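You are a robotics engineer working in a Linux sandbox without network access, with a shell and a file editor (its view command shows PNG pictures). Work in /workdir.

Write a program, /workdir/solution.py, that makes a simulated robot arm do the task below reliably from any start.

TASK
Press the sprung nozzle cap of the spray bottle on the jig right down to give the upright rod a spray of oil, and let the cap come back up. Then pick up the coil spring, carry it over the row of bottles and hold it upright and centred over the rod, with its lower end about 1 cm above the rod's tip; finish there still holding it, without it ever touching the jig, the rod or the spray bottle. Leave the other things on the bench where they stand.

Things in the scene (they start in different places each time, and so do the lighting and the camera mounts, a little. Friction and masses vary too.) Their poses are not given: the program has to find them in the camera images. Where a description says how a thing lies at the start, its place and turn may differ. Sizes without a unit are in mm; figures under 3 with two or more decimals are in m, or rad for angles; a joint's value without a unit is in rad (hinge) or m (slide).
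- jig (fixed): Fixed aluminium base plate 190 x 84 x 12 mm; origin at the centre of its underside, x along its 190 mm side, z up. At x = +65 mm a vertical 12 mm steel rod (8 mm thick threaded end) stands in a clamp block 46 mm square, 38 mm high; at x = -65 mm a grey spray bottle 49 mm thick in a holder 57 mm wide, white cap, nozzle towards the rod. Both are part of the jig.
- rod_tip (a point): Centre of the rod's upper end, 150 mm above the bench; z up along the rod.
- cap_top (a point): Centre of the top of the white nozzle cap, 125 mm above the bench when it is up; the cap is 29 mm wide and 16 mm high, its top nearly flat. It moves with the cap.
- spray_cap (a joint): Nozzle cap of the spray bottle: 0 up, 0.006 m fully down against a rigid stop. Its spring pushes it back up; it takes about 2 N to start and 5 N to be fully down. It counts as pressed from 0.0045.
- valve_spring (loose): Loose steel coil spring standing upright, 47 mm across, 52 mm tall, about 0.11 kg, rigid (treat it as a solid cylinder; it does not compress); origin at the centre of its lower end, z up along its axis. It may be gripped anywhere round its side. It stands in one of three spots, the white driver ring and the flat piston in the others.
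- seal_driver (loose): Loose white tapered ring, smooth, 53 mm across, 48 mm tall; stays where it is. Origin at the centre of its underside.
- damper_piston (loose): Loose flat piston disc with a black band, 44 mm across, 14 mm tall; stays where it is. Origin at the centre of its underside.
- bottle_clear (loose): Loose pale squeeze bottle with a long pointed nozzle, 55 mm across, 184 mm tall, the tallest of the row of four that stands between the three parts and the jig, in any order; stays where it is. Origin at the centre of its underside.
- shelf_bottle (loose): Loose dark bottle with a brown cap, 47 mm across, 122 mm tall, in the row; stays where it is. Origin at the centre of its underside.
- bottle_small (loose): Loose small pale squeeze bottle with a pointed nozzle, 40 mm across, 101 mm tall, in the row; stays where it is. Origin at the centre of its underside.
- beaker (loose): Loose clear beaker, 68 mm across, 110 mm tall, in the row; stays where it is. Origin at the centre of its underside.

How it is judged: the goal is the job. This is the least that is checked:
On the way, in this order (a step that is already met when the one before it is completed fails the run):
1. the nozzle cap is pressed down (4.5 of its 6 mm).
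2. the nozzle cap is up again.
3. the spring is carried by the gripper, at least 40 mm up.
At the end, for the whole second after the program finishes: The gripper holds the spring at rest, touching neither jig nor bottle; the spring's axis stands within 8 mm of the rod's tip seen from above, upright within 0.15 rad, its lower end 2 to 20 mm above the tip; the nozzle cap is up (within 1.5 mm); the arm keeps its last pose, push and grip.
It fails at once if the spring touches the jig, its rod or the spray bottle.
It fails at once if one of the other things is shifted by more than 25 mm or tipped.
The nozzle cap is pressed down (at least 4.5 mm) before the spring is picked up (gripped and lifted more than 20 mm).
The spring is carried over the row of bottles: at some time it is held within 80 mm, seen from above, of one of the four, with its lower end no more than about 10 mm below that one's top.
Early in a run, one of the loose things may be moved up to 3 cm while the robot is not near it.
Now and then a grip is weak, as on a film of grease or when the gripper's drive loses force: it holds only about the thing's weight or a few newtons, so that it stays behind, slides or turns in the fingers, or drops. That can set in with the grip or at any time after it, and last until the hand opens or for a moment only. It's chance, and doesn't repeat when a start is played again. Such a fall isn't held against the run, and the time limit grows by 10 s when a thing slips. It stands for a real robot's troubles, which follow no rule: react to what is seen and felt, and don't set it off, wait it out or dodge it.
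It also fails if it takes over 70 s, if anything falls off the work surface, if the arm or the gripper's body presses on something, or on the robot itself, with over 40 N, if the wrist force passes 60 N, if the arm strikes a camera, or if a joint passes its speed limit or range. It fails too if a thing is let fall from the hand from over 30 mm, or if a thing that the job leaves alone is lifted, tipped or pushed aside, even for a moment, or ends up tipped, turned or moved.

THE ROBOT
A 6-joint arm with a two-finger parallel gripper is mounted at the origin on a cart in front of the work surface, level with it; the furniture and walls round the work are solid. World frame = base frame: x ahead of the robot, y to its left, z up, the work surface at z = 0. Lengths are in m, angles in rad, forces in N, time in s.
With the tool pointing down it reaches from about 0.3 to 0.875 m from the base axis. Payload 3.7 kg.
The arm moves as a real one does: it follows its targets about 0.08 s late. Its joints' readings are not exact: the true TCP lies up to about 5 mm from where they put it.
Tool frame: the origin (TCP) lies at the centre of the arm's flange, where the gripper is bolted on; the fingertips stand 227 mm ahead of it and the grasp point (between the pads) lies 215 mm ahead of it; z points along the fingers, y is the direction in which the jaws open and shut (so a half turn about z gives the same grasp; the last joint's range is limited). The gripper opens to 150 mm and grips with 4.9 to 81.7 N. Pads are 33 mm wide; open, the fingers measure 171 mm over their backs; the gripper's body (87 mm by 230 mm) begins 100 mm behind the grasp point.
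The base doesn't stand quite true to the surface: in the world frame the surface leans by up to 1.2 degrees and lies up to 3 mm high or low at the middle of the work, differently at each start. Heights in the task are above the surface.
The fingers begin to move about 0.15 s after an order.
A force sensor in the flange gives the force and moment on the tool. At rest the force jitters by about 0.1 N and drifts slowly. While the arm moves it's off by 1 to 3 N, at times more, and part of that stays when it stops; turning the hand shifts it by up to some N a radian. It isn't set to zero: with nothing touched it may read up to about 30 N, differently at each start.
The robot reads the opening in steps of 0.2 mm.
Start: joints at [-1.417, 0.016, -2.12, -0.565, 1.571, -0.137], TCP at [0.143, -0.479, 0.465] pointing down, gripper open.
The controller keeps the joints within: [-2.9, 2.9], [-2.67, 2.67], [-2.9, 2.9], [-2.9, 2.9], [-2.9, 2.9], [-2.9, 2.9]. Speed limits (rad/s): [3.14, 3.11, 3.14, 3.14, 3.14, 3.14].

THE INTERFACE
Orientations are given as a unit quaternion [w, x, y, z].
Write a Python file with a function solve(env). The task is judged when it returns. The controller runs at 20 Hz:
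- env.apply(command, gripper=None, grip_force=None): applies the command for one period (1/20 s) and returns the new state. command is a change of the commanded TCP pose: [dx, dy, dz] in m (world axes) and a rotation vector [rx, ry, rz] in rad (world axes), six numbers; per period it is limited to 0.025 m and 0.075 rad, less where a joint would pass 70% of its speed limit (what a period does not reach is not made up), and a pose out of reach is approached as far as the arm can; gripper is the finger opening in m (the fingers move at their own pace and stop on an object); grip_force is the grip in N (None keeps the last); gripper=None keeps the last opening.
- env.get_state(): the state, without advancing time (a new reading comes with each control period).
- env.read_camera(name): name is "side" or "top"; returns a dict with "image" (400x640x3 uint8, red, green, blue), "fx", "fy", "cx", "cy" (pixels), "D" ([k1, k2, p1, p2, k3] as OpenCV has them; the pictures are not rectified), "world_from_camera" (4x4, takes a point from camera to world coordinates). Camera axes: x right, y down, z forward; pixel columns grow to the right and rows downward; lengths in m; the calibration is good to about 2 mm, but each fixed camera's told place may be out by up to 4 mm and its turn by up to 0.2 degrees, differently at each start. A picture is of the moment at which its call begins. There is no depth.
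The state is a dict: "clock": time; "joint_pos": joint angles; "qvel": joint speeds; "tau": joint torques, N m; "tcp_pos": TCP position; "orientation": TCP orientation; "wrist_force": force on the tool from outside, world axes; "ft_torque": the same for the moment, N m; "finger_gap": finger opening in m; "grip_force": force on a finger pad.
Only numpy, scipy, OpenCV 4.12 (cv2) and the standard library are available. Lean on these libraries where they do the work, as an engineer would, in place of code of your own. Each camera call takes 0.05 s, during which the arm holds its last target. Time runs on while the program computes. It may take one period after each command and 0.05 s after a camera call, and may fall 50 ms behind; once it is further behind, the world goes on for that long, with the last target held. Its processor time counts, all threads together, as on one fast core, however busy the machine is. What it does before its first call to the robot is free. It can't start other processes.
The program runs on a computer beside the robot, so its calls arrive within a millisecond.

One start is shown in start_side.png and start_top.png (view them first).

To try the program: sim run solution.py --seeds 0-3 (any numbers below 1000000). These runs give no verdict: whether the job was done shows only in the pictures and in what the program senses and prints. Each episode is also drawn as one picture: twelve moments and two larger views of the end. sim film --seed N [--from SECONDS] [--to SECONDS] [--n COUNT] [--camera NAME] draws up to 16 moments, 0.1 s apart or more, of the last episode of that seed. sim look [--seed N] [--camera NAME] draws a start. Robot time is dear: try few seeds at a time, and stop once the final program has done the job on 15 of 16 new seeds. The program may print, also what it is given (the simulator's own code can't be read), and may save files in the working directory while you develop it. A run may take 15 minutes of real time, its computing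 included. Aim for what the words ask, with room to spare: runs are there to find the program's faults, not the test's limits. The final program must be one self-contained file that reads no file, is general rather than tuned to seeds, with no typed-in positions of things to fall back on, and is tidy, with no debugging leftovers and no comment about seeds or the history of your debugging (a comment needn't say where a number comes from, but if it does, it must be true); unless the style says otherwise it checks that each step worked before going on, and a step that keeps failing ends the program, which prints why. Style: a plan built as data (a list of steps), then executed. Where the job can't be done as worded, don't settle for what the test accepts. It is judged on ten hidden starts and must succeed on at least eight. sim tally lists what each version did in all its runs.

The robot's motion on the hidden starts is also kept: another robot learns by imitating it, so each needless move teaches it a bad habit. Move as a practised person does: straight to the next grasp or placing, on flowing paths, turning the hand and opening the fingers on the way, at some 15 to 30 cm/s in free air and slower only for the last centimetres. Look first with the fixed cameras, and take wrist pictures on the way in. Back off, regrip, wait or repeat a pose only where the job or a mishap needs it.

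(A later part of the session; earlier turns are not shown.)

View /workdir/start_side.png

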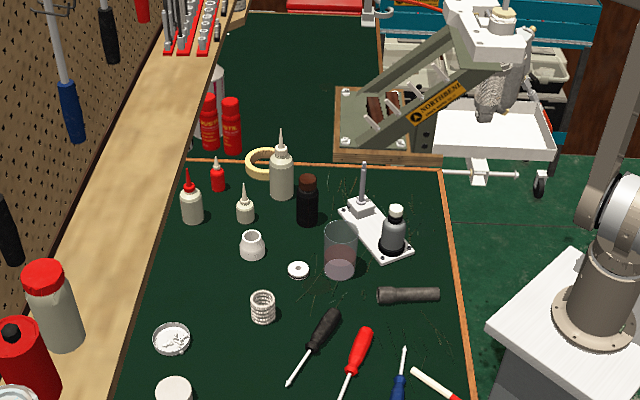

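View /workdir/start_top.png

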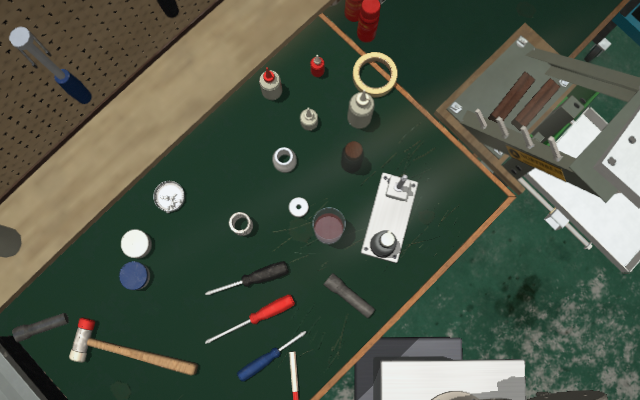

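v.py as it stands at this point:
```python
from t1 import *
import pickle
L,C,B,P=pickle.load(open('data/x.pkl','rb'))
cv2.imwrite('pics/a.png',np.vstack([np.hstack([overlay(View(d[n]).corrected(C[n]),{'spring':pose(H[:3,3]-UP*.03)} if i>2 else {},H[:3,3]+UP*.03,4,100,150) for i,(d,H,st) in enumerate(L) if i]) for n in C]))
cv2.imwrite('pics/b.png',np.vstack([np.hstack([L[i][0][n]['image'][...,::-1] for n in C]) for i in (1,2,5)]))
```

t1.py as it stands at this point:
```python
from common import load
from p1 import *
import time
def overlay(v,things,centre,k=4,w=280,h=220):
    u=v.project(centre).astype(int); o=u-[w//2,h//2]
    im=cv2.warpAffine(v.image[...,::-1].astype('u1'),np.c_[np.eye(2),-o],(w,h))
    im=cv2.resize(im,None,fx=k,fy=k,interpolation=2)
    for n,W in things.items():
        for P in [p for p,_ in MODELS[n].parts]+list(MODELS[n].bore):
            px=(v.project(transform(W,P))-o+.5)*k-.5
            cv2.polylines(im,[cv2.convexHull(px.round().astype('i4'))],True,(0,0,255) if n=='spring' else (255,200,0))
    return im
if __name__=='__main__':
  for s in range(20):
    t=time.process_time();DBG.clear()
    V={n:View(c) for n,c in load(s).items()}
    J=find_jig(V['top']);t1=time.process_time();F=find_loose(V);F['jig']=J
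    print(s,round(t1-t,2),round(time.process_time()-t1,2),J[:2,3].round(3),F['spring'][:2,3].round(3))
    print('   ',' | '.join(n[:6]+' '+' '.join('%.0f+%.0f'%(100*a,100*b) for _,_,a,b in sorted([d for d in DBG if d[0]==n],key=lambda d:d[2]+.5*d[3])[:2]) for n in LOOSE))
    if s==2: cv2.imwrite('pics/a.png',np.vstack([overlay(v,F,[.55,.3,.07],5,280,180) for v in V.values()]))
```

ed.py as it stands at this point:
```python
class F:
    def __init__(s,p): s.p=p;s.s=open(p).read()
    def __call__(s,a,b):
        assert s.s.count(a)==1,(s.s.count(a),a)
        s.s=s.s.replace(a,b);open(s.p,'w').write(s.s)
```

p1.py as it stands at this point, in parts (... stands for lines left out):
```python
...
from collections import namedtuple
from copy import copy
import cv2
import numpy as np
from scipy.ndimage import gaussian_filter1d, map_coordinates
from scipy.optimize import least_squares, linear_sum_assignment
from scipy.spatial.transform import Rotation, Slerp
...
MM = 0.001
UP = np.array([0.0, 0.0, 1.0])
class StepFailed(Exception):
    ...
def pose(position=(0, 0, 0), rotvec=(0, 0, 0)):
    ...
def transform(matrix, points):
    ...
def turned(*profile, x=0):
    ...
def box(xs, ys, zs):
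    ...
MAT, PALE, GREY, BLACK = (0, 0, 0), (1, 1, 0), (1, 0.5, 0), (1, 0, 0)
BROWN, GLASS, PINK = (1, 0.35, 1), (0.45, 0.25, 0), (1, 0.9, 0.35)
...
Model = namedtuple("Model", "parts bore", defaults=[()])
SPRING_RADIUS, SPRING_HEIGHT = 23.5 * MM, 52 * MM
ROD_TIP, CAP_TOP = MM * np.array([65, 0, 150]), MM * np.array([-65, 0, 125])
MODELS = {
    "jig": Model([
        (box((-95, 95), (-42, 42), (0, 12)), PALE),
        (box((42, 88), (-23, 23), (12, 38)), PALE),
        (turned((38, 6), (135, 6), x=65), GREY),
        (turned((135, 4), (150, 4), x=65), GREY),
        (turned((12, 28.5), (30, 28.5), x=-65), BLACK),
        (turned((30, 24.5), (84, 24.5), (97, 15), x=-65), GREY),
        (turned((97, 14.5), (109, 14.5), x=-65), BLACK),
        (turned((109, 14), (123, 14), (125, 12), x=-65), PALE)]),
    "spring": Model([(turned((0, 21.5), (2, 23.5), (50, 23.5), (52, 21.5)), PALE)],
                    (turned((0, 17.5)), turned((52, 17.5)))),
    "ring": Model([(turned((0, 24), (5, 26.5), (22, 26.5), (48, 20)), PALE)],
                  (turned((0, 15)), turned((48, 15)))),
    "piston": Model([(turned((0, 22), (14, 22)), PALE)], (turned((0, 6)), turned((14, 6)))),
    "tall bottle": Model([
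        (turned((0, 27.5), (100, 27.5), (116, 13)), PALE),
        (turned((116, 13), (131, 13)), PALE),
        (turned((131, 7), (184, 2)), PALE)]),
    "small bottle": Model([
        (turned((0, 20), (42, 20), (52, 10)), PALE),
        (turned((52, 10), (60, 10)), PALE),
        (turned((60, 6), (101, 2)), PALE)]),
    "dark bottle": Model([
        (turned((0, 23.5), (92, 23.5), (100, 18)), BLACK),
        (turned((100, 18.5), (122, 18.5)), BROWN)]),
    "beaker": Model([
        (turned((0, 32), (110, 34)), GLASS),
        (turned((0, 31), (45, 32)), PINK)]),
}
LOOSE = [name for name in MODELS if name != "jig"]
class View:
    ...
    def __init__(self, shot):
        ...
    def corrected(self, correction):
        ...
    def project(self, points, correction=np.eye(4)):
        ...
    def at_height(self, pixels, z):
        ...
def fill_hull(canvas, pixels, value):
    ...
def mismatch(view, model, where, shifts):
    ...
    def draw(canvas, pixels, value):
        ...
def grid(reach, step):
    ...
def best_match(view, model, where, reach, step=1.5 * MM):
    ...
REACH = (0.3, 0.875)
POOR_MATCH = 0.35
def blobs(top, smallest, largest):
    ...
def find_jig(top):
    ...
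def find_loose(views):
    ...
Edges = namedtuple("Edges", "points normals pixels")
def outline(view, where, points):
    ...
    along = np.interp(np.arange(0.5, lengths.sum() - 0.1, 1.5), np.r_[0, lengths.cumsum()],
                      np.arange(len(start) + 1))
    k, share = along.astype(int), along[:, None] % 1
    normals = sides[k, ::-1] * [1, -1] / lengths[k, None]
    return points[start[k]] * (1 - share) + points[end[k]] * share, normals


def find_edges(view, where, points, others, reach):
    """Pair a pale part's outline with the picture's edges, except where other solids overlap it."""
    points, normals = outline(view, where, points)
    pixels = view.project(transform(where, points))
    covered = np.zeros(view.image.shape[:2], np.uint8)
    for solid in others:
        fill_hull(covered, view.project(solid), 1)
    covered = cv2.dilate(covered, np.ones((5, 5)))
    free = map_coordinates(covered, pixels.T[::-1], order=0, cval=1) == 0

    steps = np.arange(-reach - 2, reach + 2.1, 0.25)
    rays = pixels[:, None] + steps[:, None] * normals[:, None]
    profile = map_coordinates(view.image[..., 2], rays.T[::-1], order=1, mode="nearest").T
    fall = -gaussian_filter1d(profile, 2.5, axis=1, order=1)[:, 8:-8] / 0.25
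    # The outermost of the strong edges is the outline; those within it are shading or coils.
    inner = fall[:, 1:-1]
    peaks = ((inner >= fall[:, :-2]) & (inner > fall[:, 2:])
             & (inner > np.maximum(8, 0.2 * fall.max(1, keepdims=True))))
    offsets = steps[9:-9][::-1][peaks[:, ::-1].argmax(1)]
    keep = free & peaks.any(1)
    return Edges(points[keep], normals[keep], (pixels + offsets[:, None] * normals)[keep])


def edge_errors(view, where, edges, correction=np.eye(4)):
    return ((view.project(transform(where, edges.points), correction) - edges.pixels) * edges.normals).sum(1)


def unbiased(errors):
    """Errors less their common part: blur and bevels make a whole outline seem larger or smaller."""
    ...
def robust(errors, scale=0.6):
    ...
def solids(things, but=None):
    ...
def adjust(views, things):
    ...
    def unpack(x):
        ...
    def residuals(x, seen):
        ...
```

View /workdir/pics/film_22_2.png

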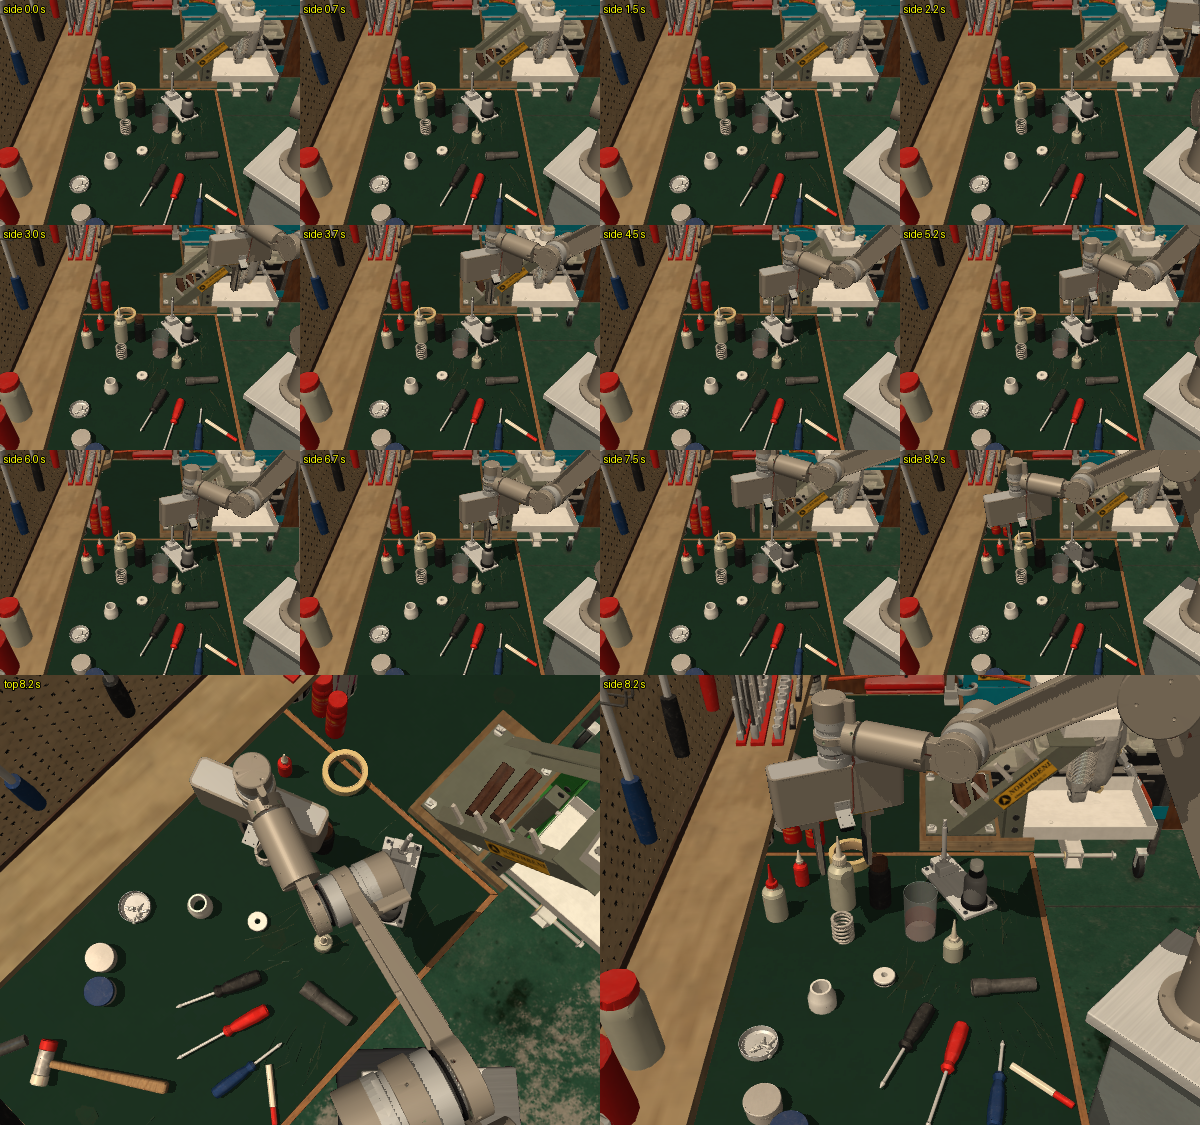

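```bash
cd /workdir; sim run x.py --seeds 18; python3 v.py; cp data/x.pkl data/x18.pkl
```

View /workdir/pics/a.png

View /workdir/pics/b.png

```text
seed 18: ran (15.17 s, 0.97 s of it while the program computed)
  peaks (forces smoothed over 0.04 s; joint_speed as a share of its limit): {'wrist_N': 41.57, 'joint_speed': 0.36}
  printed:
    1.0667 [0.4085 0.1038 0.1236] [0.5327 0.0664 0.1502] [ 0.4422  0.3746 -0.0013]
    4.12 9.4 12.1 0.03
    4.17 8.8 10.7 -0.14
    4.22 8.2 10.1 -0.03
    4.27 7.6 9.9 0.08
    4.32 7.0 9.5 0.43
    4.37 6.4 9.0 0.67
    4.42 5.8 8.2 0.69
    4.47 5.2 7.4 0.16
    4.52 4.6 6.6 0.23
    4.57 4.0 5.9 0.08
    4.62 3.4 5.2 0.49
    4.67 2.8 4.5 0.18
    4.72 2.2 3.8 -0.10
    4.77 1.6 3.2 0.12
    4.82 1.0 2.6 0.18
    4.87 0.4 2.0 0.40
    4.92 -0.2 1.4 0.56
    4.97 -0.8 0.7 0.29
    5.02 -1.4 0.1 0.03
    5.07 -2.0 -0.5 -0.16
    5.12 -2.6 -1.1 0.27
    5.17 -3.2 -1.6 2.55
    5.22 -3.8 -2.2 2.44
    5.27 -4.4 -2.7 3.16
    5.32 -5.0 -3.3 3.25
    5.37 -5.6 -3.9 3.67
    5.42 -6.2 -4.5 3.78
    5.47 -6.8 -5.1 3.94
    5.52 -7.4 -5.7 4.25
    5.57 -8.0 -6.3 4.80
    5.62 -8.6 -6.9 4.91
    5.67 -9.2 -7.5 7.79
    5.72 -9.8 -7.8 22.47
    5.87 -8.8 -8.0 35.91
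    5.92 -7.8 -7.9 28.53
    5.97 -6.8 -7.5 11.11
    6.02 -5.8 -7.0 4.97
    6.07 -4.8 -6.2 4.34
    6.12 -3.8 -5.3 3.99
    6.17 -2.8 -4.3 2.90
    6.22 -1.8 -3.3 2.38
    6.27 -0.8 -2.2 1.80
    6.32 0.2 -1.1 0.95
    6.37 1.2 -0.4 -0.36
    6.42 2.2 0.4 -0.12
    6.47 3.2 1.5 0.07
    6.52 4.2 2.7 -0.08
    0.104704134 [ 0.4452  0.4042 -0.0013]
    0.078057 0.0 [-2.3658 -5.07    0.3372]
    0.078057 0.0 [-2.3858 -5.0136  0.6144]
    0.078057 0.0 [-2.7937 -5.0259  1.0805]
    0.07416299999999999 0.0 [-2.5395 -5.2202  1.0258]
    0.067083 0.0 [-2.5417 -5.0952  0.9243]
    0.058764 0.0 [-2.698  -5.0784  1.1205]
    0.050268 0.1837529707700014 [-3.3018 -5.5533  1.3832]
    0.046550999999999995 39.99031935178209 [-2.855  -5.2724  1.4407]
    0.046550999999999995 39.989254949614406 [-2.5196 -5.1915  1.0209]
    0.046550999999999995 39.98959688062314 [-2.4146 -5.0158  0.9705]
    0.046550999999999995 39.99020107439719 [-2.8076 -4.997   1.266 ]
    0.046550999999999995 39.98947547224816 [-2.9374 -4.9358  1.2273]
    0.046550999999999995 39.98930264962837 [-2.7841 -4.7166  1.4562]
    0.046550999999999995 39.989539860980585 [-3.1306 -4.8784  1.9211]
    [0.4457 0.4033 0.0296] 0.046904999999999995 13.372467309236526 [-3.0206 -4.7986  1.9189]
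    [0.4444 0.4022 0.0335] 0.047082 7.866725921630859 [-2.2804 -4.8127 -2.1031]
    [0.4437 0.4017 0.0557] 0.046550999999999995 39.99935030937195 [-2.6724 -5.3696 -2.2536]
    [0.4444 0.4022 0.0949] 0.046550999999999995 39.999568462371826 [-0.9017 -5.1043 -0.9847]
    [0.4451 0.4027 0.1378] 0.046550999999999995 39.99992251396179 [-0.86   -5.3523 -2.0801]
    [0.4451 0.4026 0.1792] 0.046550999999999995 39.999293088912964 [-2.1609 -5.9917 -0.929 ]
    [0.4474 0.3955 0.2193] 0.046550999999999995 39.99885678291321 [-2.5822 -3.9527  0.2651]
    [0.4548 0.3705 0.2458] 0.046550999999999995 39.99946475028992 [-3.0586 -3.1322  0.6461]
    [0.465  0.3313 0.2526] 0.046550999999999995 39.99953806400299 [-1.7496 -3.9759  0.6279]
    [0.4741 0.2901 0.2505] 0.046550999999999995 39.99947011470795 [-1.7677 -4.3041 -0.8046]
    [0.4846 0.2501 0.2505] 0.046550999999999995 39.999184012413025 [-2.8192 -3.916  -2.9063]
    [0.4949 0.2101 0.2505] 0.046550999999999995 39.999688267707825 [-2.0136 -5.243  -0.6568]
    [0.5053 0.1701 0.2505] 0.046550999999999995 39.99945044517517 [-2.4645 -5.5118 -1.5746]
    [0.5157 0.1301 0.2505] 0.046550999999999995 39.99897658824921 [-2.5272 -5.4676 -2.2229]
    [0.5266 0.0913 0.2474] 0.046550999999999995 39.99904274940491 [-2.7019 -6.2054 -0.3995]
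    [0.5323 0.0679 0.2307] 0.046550999999999995 39.99980807304382 [-1.6295 -6.104  -1.8456]
    [0.5321 0.0646 0.216 ] 0.046550999999999995 39.99936640262604 [-2.3754 -5.7948 -1.0338]
    [ 0.0003 -0.0012  0.001 ]
seed 18 drawn, picture: /workdir/pics/film_23_18.png
1 run
```

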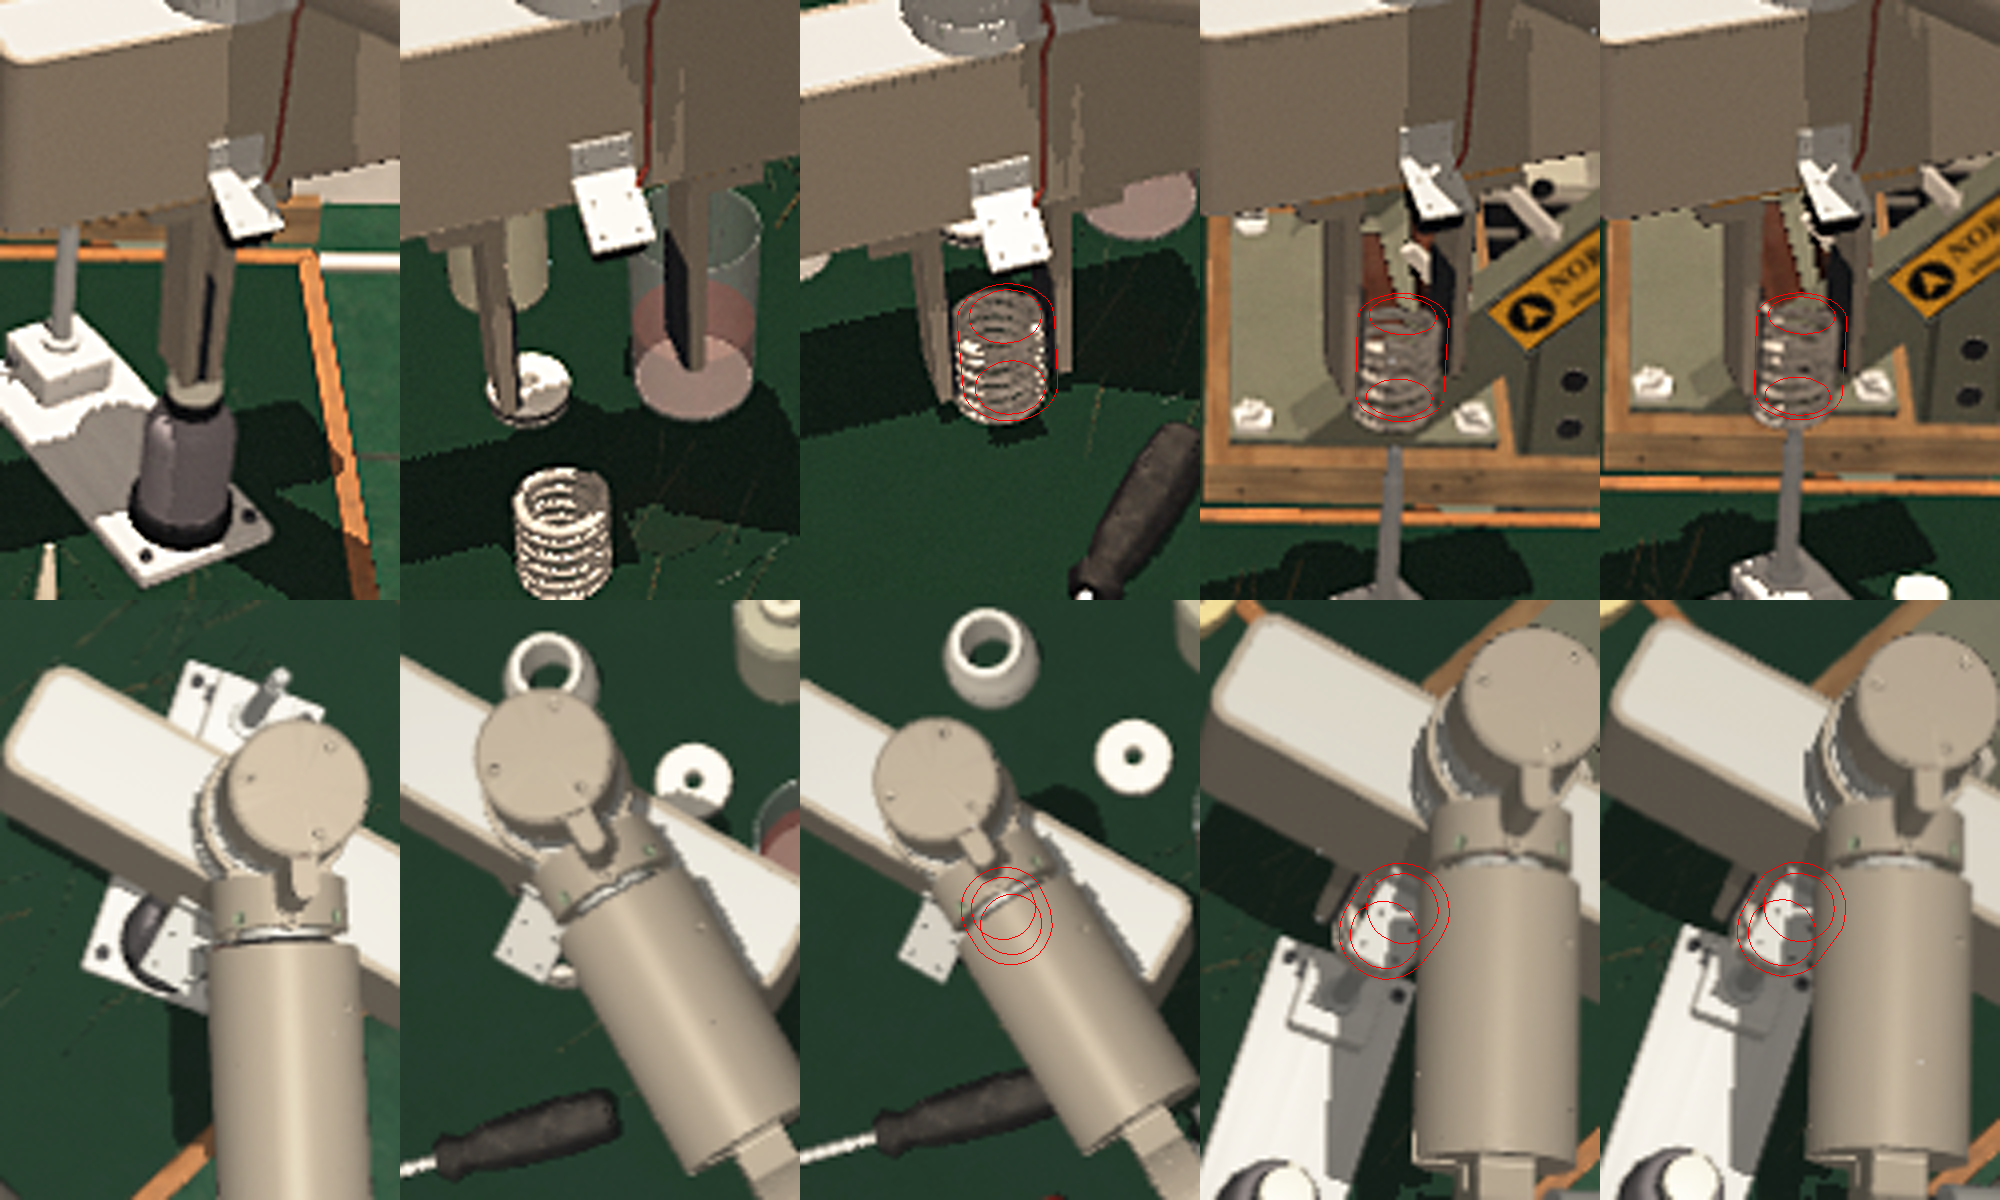

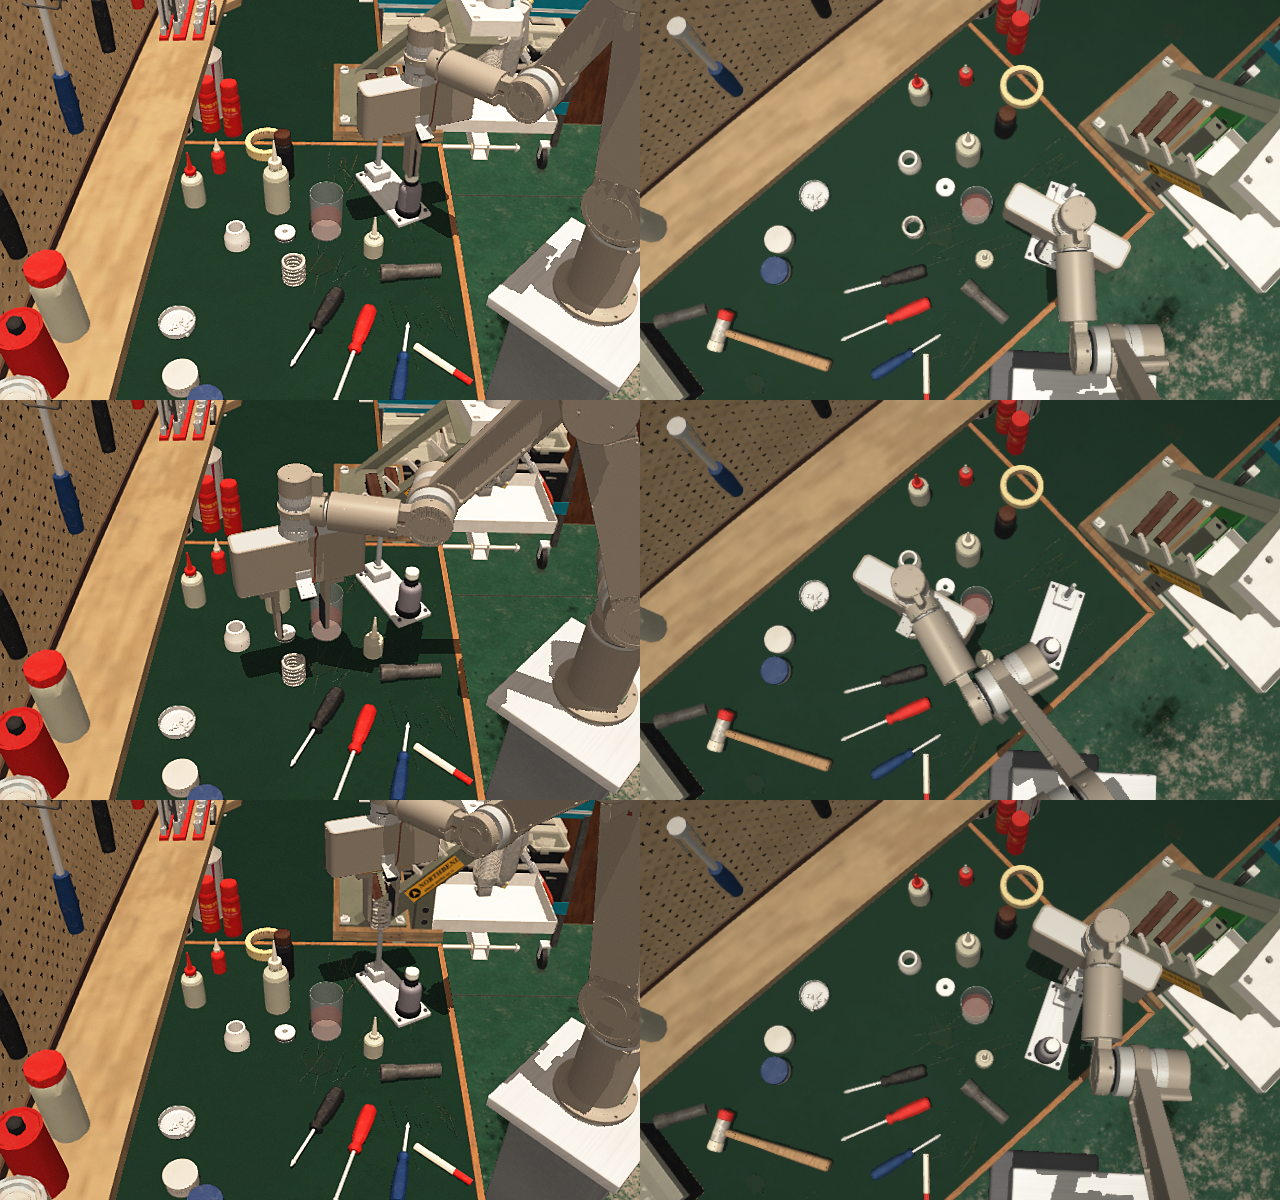

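```bash
cd /workdir; cat > v.py <<'E'
from t1 import *
import pickle
L,C,B,P=pickle.load(open('data/x18.pkl','rb'))
MODELS['h']=Model([(box((-35,35),(-115,115),(-190,)),0),(box((-35,35),(-115,115),(-100,)),0),(box((-85,-35),(-16,16),(-105,)),0),(box((-16,16),(23.5,34),(-100,12)),0),(box((-16,16),(-23.5,-34),(-100,12)),0),(turned((-215,43.5)),0)])
cv2.imwrite('pics/a.png',np.vstack([np.hstack([overlay(View(d[n]).corrected(C[n]),{'h':pose(UP*.0015)@H},H[:3,3]+UP*.11,5,190,180) for i,(d,H,st) in enumerate(L) if i in (3,5)]) for n in C]))
for d,H,st in L: print(st['joint_pos'].round(3),H[:3,3].round(4))
E
python3 v.py
```

View /workdir/pics/a.png

```text
[-1.417  0.016 -2.12  -0.564  1.571 -0.137] [ 0.1433 -0.4785  0.2498]
[ 0.084  0.145 -2.543 -1.12   1.57   0.534] [0.4093 0.1028 0.1278]
[ 0.583  0.41  -2.085 -0.926  1.569  1.033] [0.4431 0.3733 0.1301]
[ 0.623  0.682 -2.076 -1.188  1.569  1.072] [0.4456 0.4034 0.0296]
[-0.005  0.165 -2.099 -0.695  1.57   0.445] [0.533  0.0652 0.2112]
[-0.005  0.201 -2.13  -0.759  1.57   0.445] [0.5327 0.0654 0.1918]
```

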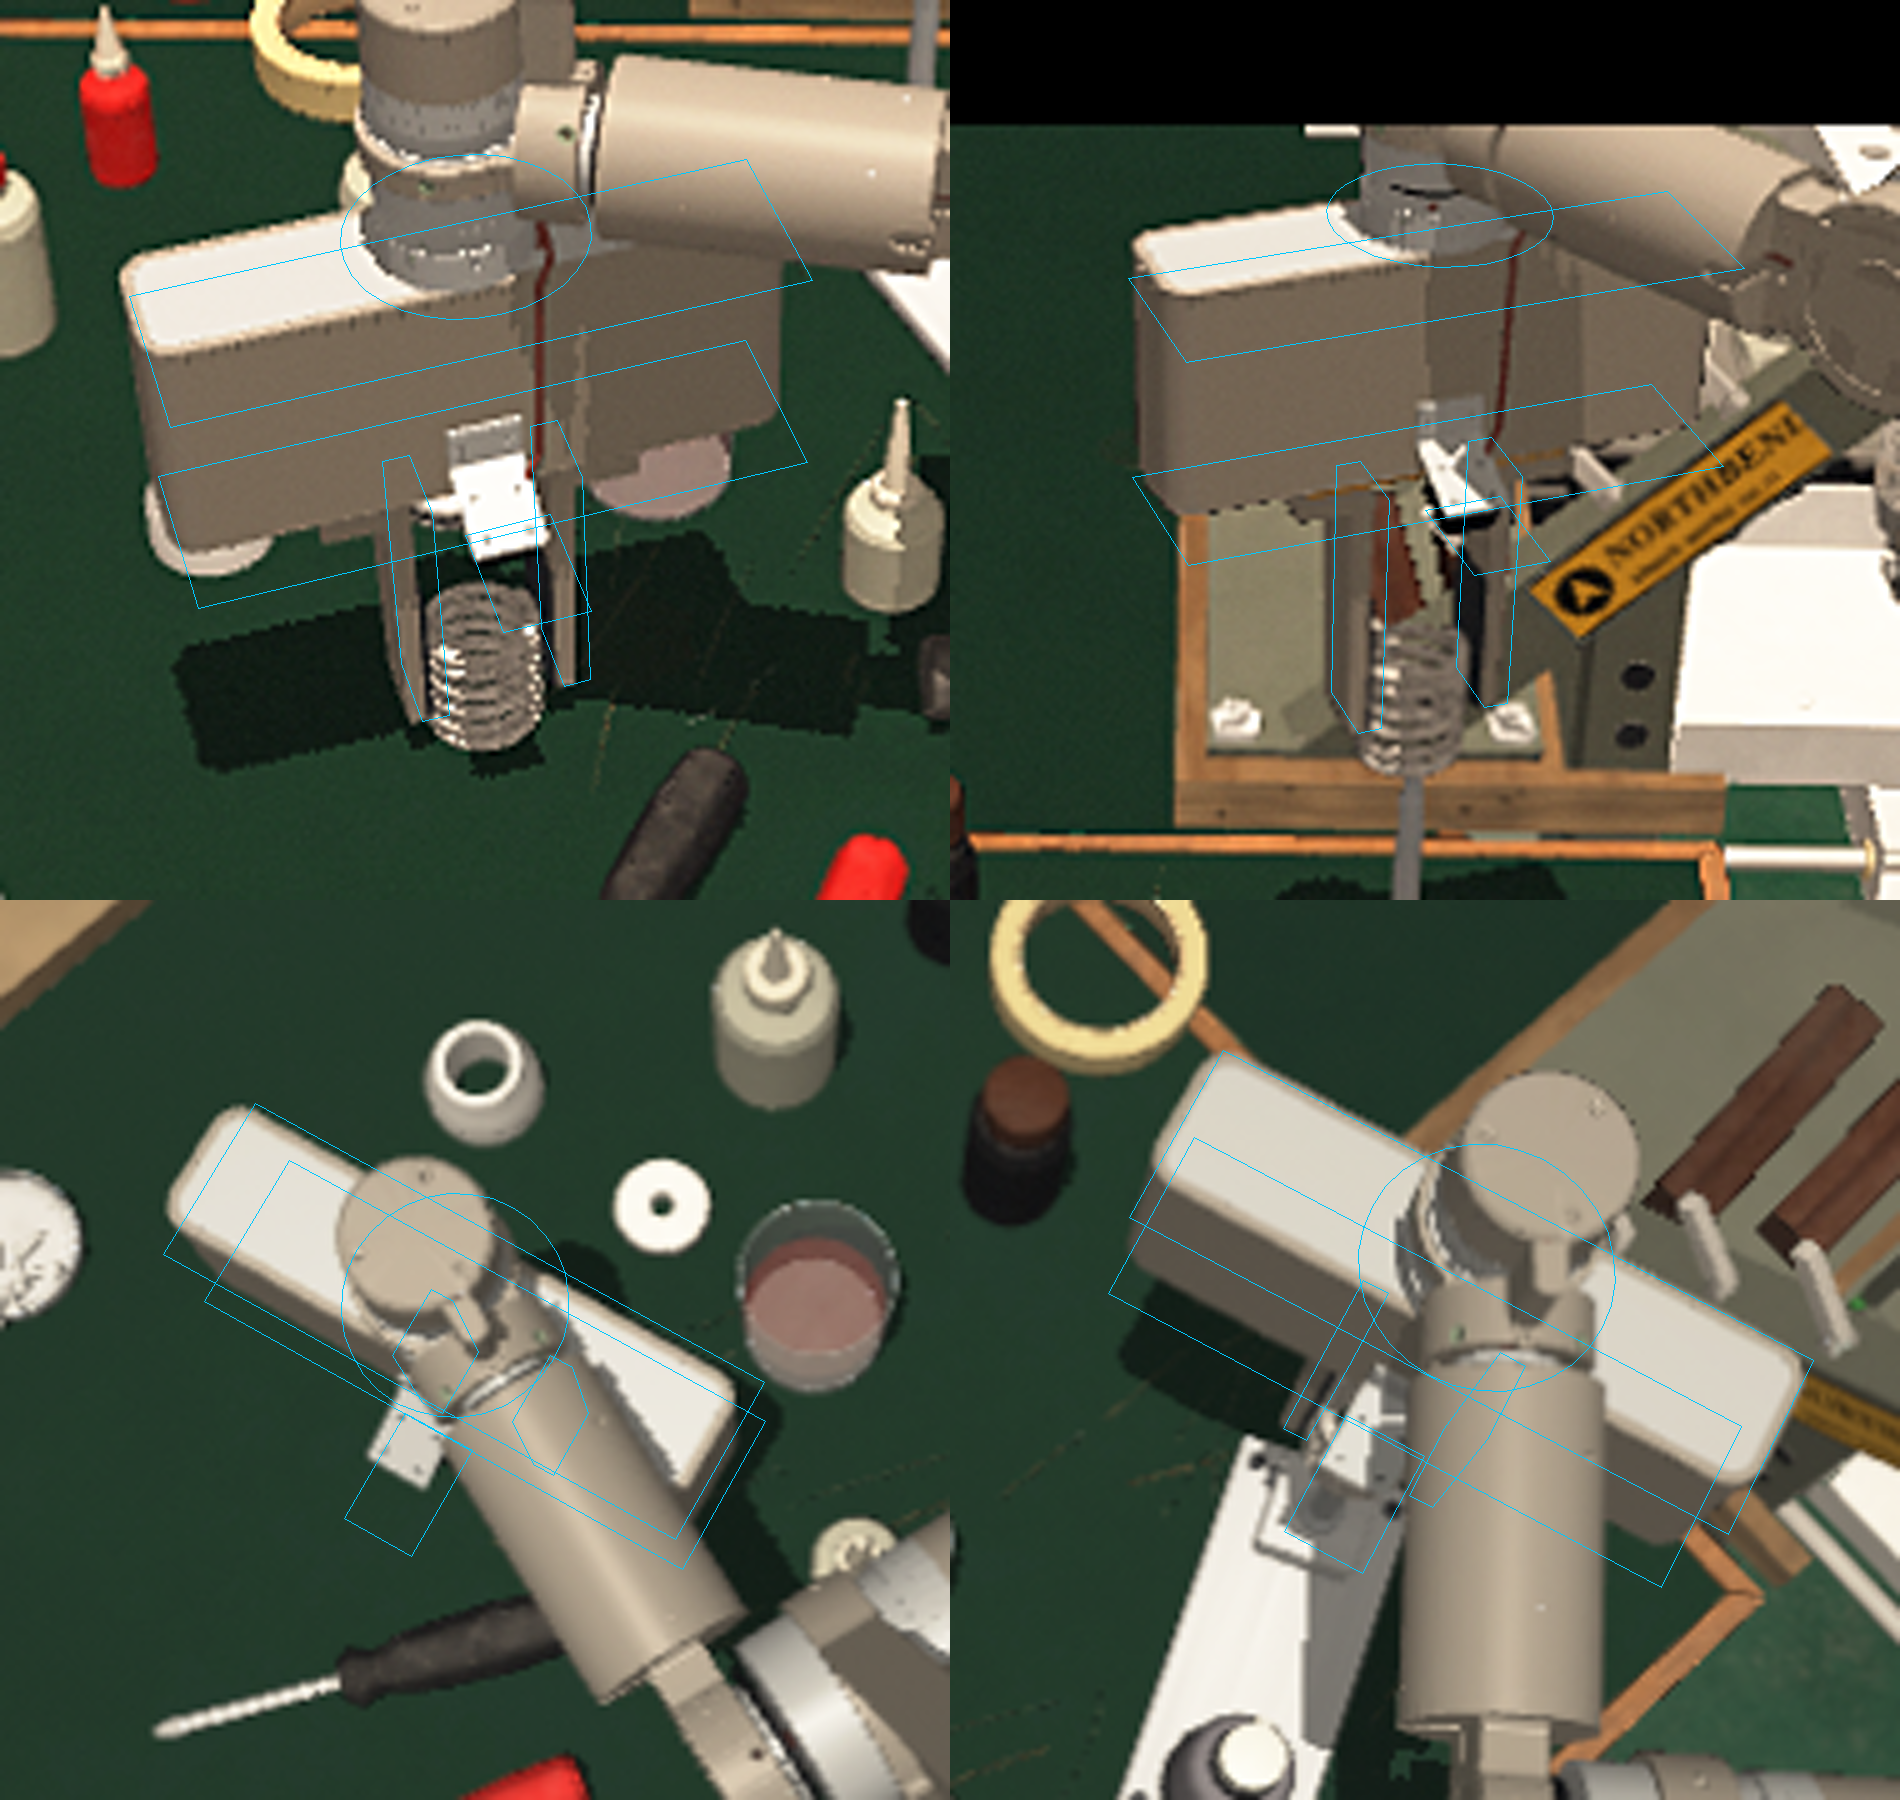

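```bash
cd /workdir; python3 - <<'E'
from ed import F
R=F('p1.py')
a=R.s.index("def find_edges");b=R.s.index("def edge_errors")
R(R.s[a:b],'''def covered(view, others):
    """A mask of the pixels on or right beside some solids."""
    mask = np.zeros(view.image.shape[:2], np.uint8)
    for solid in others:
        fill_hull(mask, view.project(solid), 1)
    return cv2.dilate(mask, np.ones((5, 5)))


def outermost_fall(profiles, steps):
    """The last strong fall in each outward profile; those before it are shading or coils."""
    fall = -gaussian_filter1d(profiles, 2.5, axis=1, order=1)[:, 8:-8] / (steps[1] - steps[0])
    inner = fall[:, 1:-1]
    peaks = ((inner >= fall[:, :-2]) & (inner > fall[:, 2:])
             & (inner > np.maximum(8, 0.2 * fall.max(1, keepdims=True))))
    return steps[9:-9][::-1][peaks[:, ::-1].argmax(1)], peaks.any(1)


def first_fall(profiles, steps):
    """Where each outward profile leaves the even, light face on which it starts."""
    darker = profiles < 0.8 * profiles[:, :1]
    return steps[darker.argmax(1)], darker.any(1) & (profiles[:, 0] > 0.9 * profiles.max(1))


def find_edges(view, where, points, others, reach, pick=outermost_fall):
    """Pair a pale part's outline with the picture's edges, except where other solids overlap it."""
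    points, normals = outline(view, where, points)
    pixels = view.project(transform(where, points))
    steps = np.arange(-reach - 2, reach + 2.1, 0.25)
    rays = pixels[:, None] + steps[:, None] * normals[:, None]
    offsets, keep = pick(map_coordinates(view.image[..., 2], rays.T[::-1], order=1, mode="nearest").T, steps)
    keep &= map_coordinates(covered(view, others), pixels.T[::-1], order=0, cval=1) == 0
    return Edges(points[keep], normals[keep], (pixels + offsets[:, None] * normals)[keep])


''')
E
cat > v.py <<'E'
from t1 import *
import pickle
np.set_printoptions(precision=2,suppress=True,linewidth=200)
L,C,B,P=pickle.load(open('data/x18.pkl','rb'))
def lid(hx,hy,z): return np.vstack([box((-hx,hx),(-hy+5,hy-5),(z,)),box((-hx+5,hx-5),(-hy,hy),(z,))])
p=np.array([26,109,-208.]+[2,3,1.5]*5)
for it in range(4):
    S=[]
    for i,(d,H,st) in enumerate(L[1:]):
        q=st['joint_pos'][0]
        oth=[transform(H,turned((-205,36),(-335,36))),transform(pose(st['tcp_pos'],UP*q),box((-230,0),(-36,36),(40,115)))]
        for n in C:
            v=View(d[n]).corrected(C[n]);S.append((i,v,H,find_edges(v,pose(p[3+3*i:6+3*i]*MM)@H,lid(*p[:3]),oth,3,first_fall)))
    def res(x,raw=False):
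        r=[edge_errors(v,pose(x[3+3*i:6+3*i]*MM)@H,e._replace(points=e.points*x[:3]/p[:3])) for i,v,H,e in S]
        return r if raw else np.r_[robust(np.concatenate(r)),(x[5]-1.5)*10]
    x=least_squares(res,p).x;r=res(x,True);p=x;print(p)
print([(len(a),round(np.median(a),2),round(np.median(abs(a)),2)) for a in r])
t=[]
for i in (3,4,5):
    d,H,st=L[i];v=View(d['side']);u=v.project(H[:3,3]).astype(int);im=v.image[u[1]-30:u[1]+30,u[0]-30:u[0]+30]
    im=cv2.GaussianBlur(im,(0,0),.6)
    g=lambda a:np.dstack([np.clip(a,0,1)*255]*3)
    t.append(np.hstack([im[...,::-1],g((im[...,2]/im[...,1]-.7)/.4),g((im[...,0]/im[...,1]-.9)/.4)]))
    print(im[32,8:52:2].T.round())
cv2.imwrite('pics/a.png',cv2.resize(np.vstack(t).astype('u1'),None,fx=6,fy=6,interpolation=0))
E
python3 v.py
```

View /workdir/pics/a.png

```text
[  23.8   111.6  -213.21    1.37    3.02    1.5     2.31    2.68    1.62    2.22    3.01    1.95    1.29    2.29    0.97    1.25    2.25    1.03]
[  23.8   111.72 -213.23    1.32    3.04    1.5     2.35    2.79    1.65    2.36    3.05    1.84    1.26    2.43    1.      1.22    2.26    0.99]
[  23.81  111.71 -213.27    1.29    3.04    1.5     2.33    2.68    1.62    2.46    3.07    1.72    1.24    2.44    1.02    1.24    2.27    0.94]
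[  23.81  111.72 -213.25    1.28    3.05    1.5     2.32    2.7     1.64    2.4     3.09    1.8     1.27    2.4     0.89    1.22    2.28    0.98]
[(58, np.float64(-0.26), np.float64(0.26)), (116, np.float64(0.0), np.float64(0.24)), (73, np.float64(-0.25), np.float64(0.26)), (89, np.float64(0.25), np.float64(0.26)), (70, np.float64(-0.25), np.float64(0.25)), (78, np.float64(0.03), np.float64(0.25)), (54, np.float64(-0.19), np.float64(0.19)), (118, np.float64(0.0), np.float64(0.24)), (54, np.float64(-0.25), np.float64(0.25)), (118, np.float64(0.01), np.float64(0.25))]
[[ 14.  37.  91. 121. 118.  66. 136. 169. 194. 129. 122. 124. 119. 120. 130. 123. 119.  33.  95. 127.  31.  22.]
 [ 25.  42.  79. 104. 101.  60. 120. 153. 175. 115. 108. 109. 105. 106. 115. 110. 109.  32.  83. 108.  34.  29.]
 [ 20.  33.  66.  87.  85.  55. 105. 135. 153. 101.  95.  95.  93.  93. 102.  95.  97.  34.  71.  91.  27.  21.]]
[[139. 139. 125.  84.  84. 106. 116.  84. 137. 132. 119. 140. 122. 116. 109. 106. 112.  29.  57.  99.  80.  78.]
 [130. 131. 116.  73.  73.  92. 100.  73. 122. 116. 107. 129. 108. 103.  98.  95.  99.  28.  51.  85.  71.  72.]
 [102. 102.  92.  62.  62.  78.  82.  66. 106. 102.  94. 120.  94.  90.  86.  83.  86.  27.  44.  70.  57.  57.]]
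[[135. 124. 106.  82.  84. 115. 106.  81. 127. 167. 107. 112. 113. 112. 114. 116. 105.  22.  74.  97.  76.  76.]
 [126. 117.  98.  71.  73. 100.  92.  73. 112. 148.  95.  98. 100. 100. 101. 103.  92.  22.  66.  85.  73.  71.]
 [ 98.  90.  78.  60.  61.  83.  77.  65.  99. 130.  82.  87.  88.  87.  88.  90.  81.  22.  55.  70.  58.  57.]]
```

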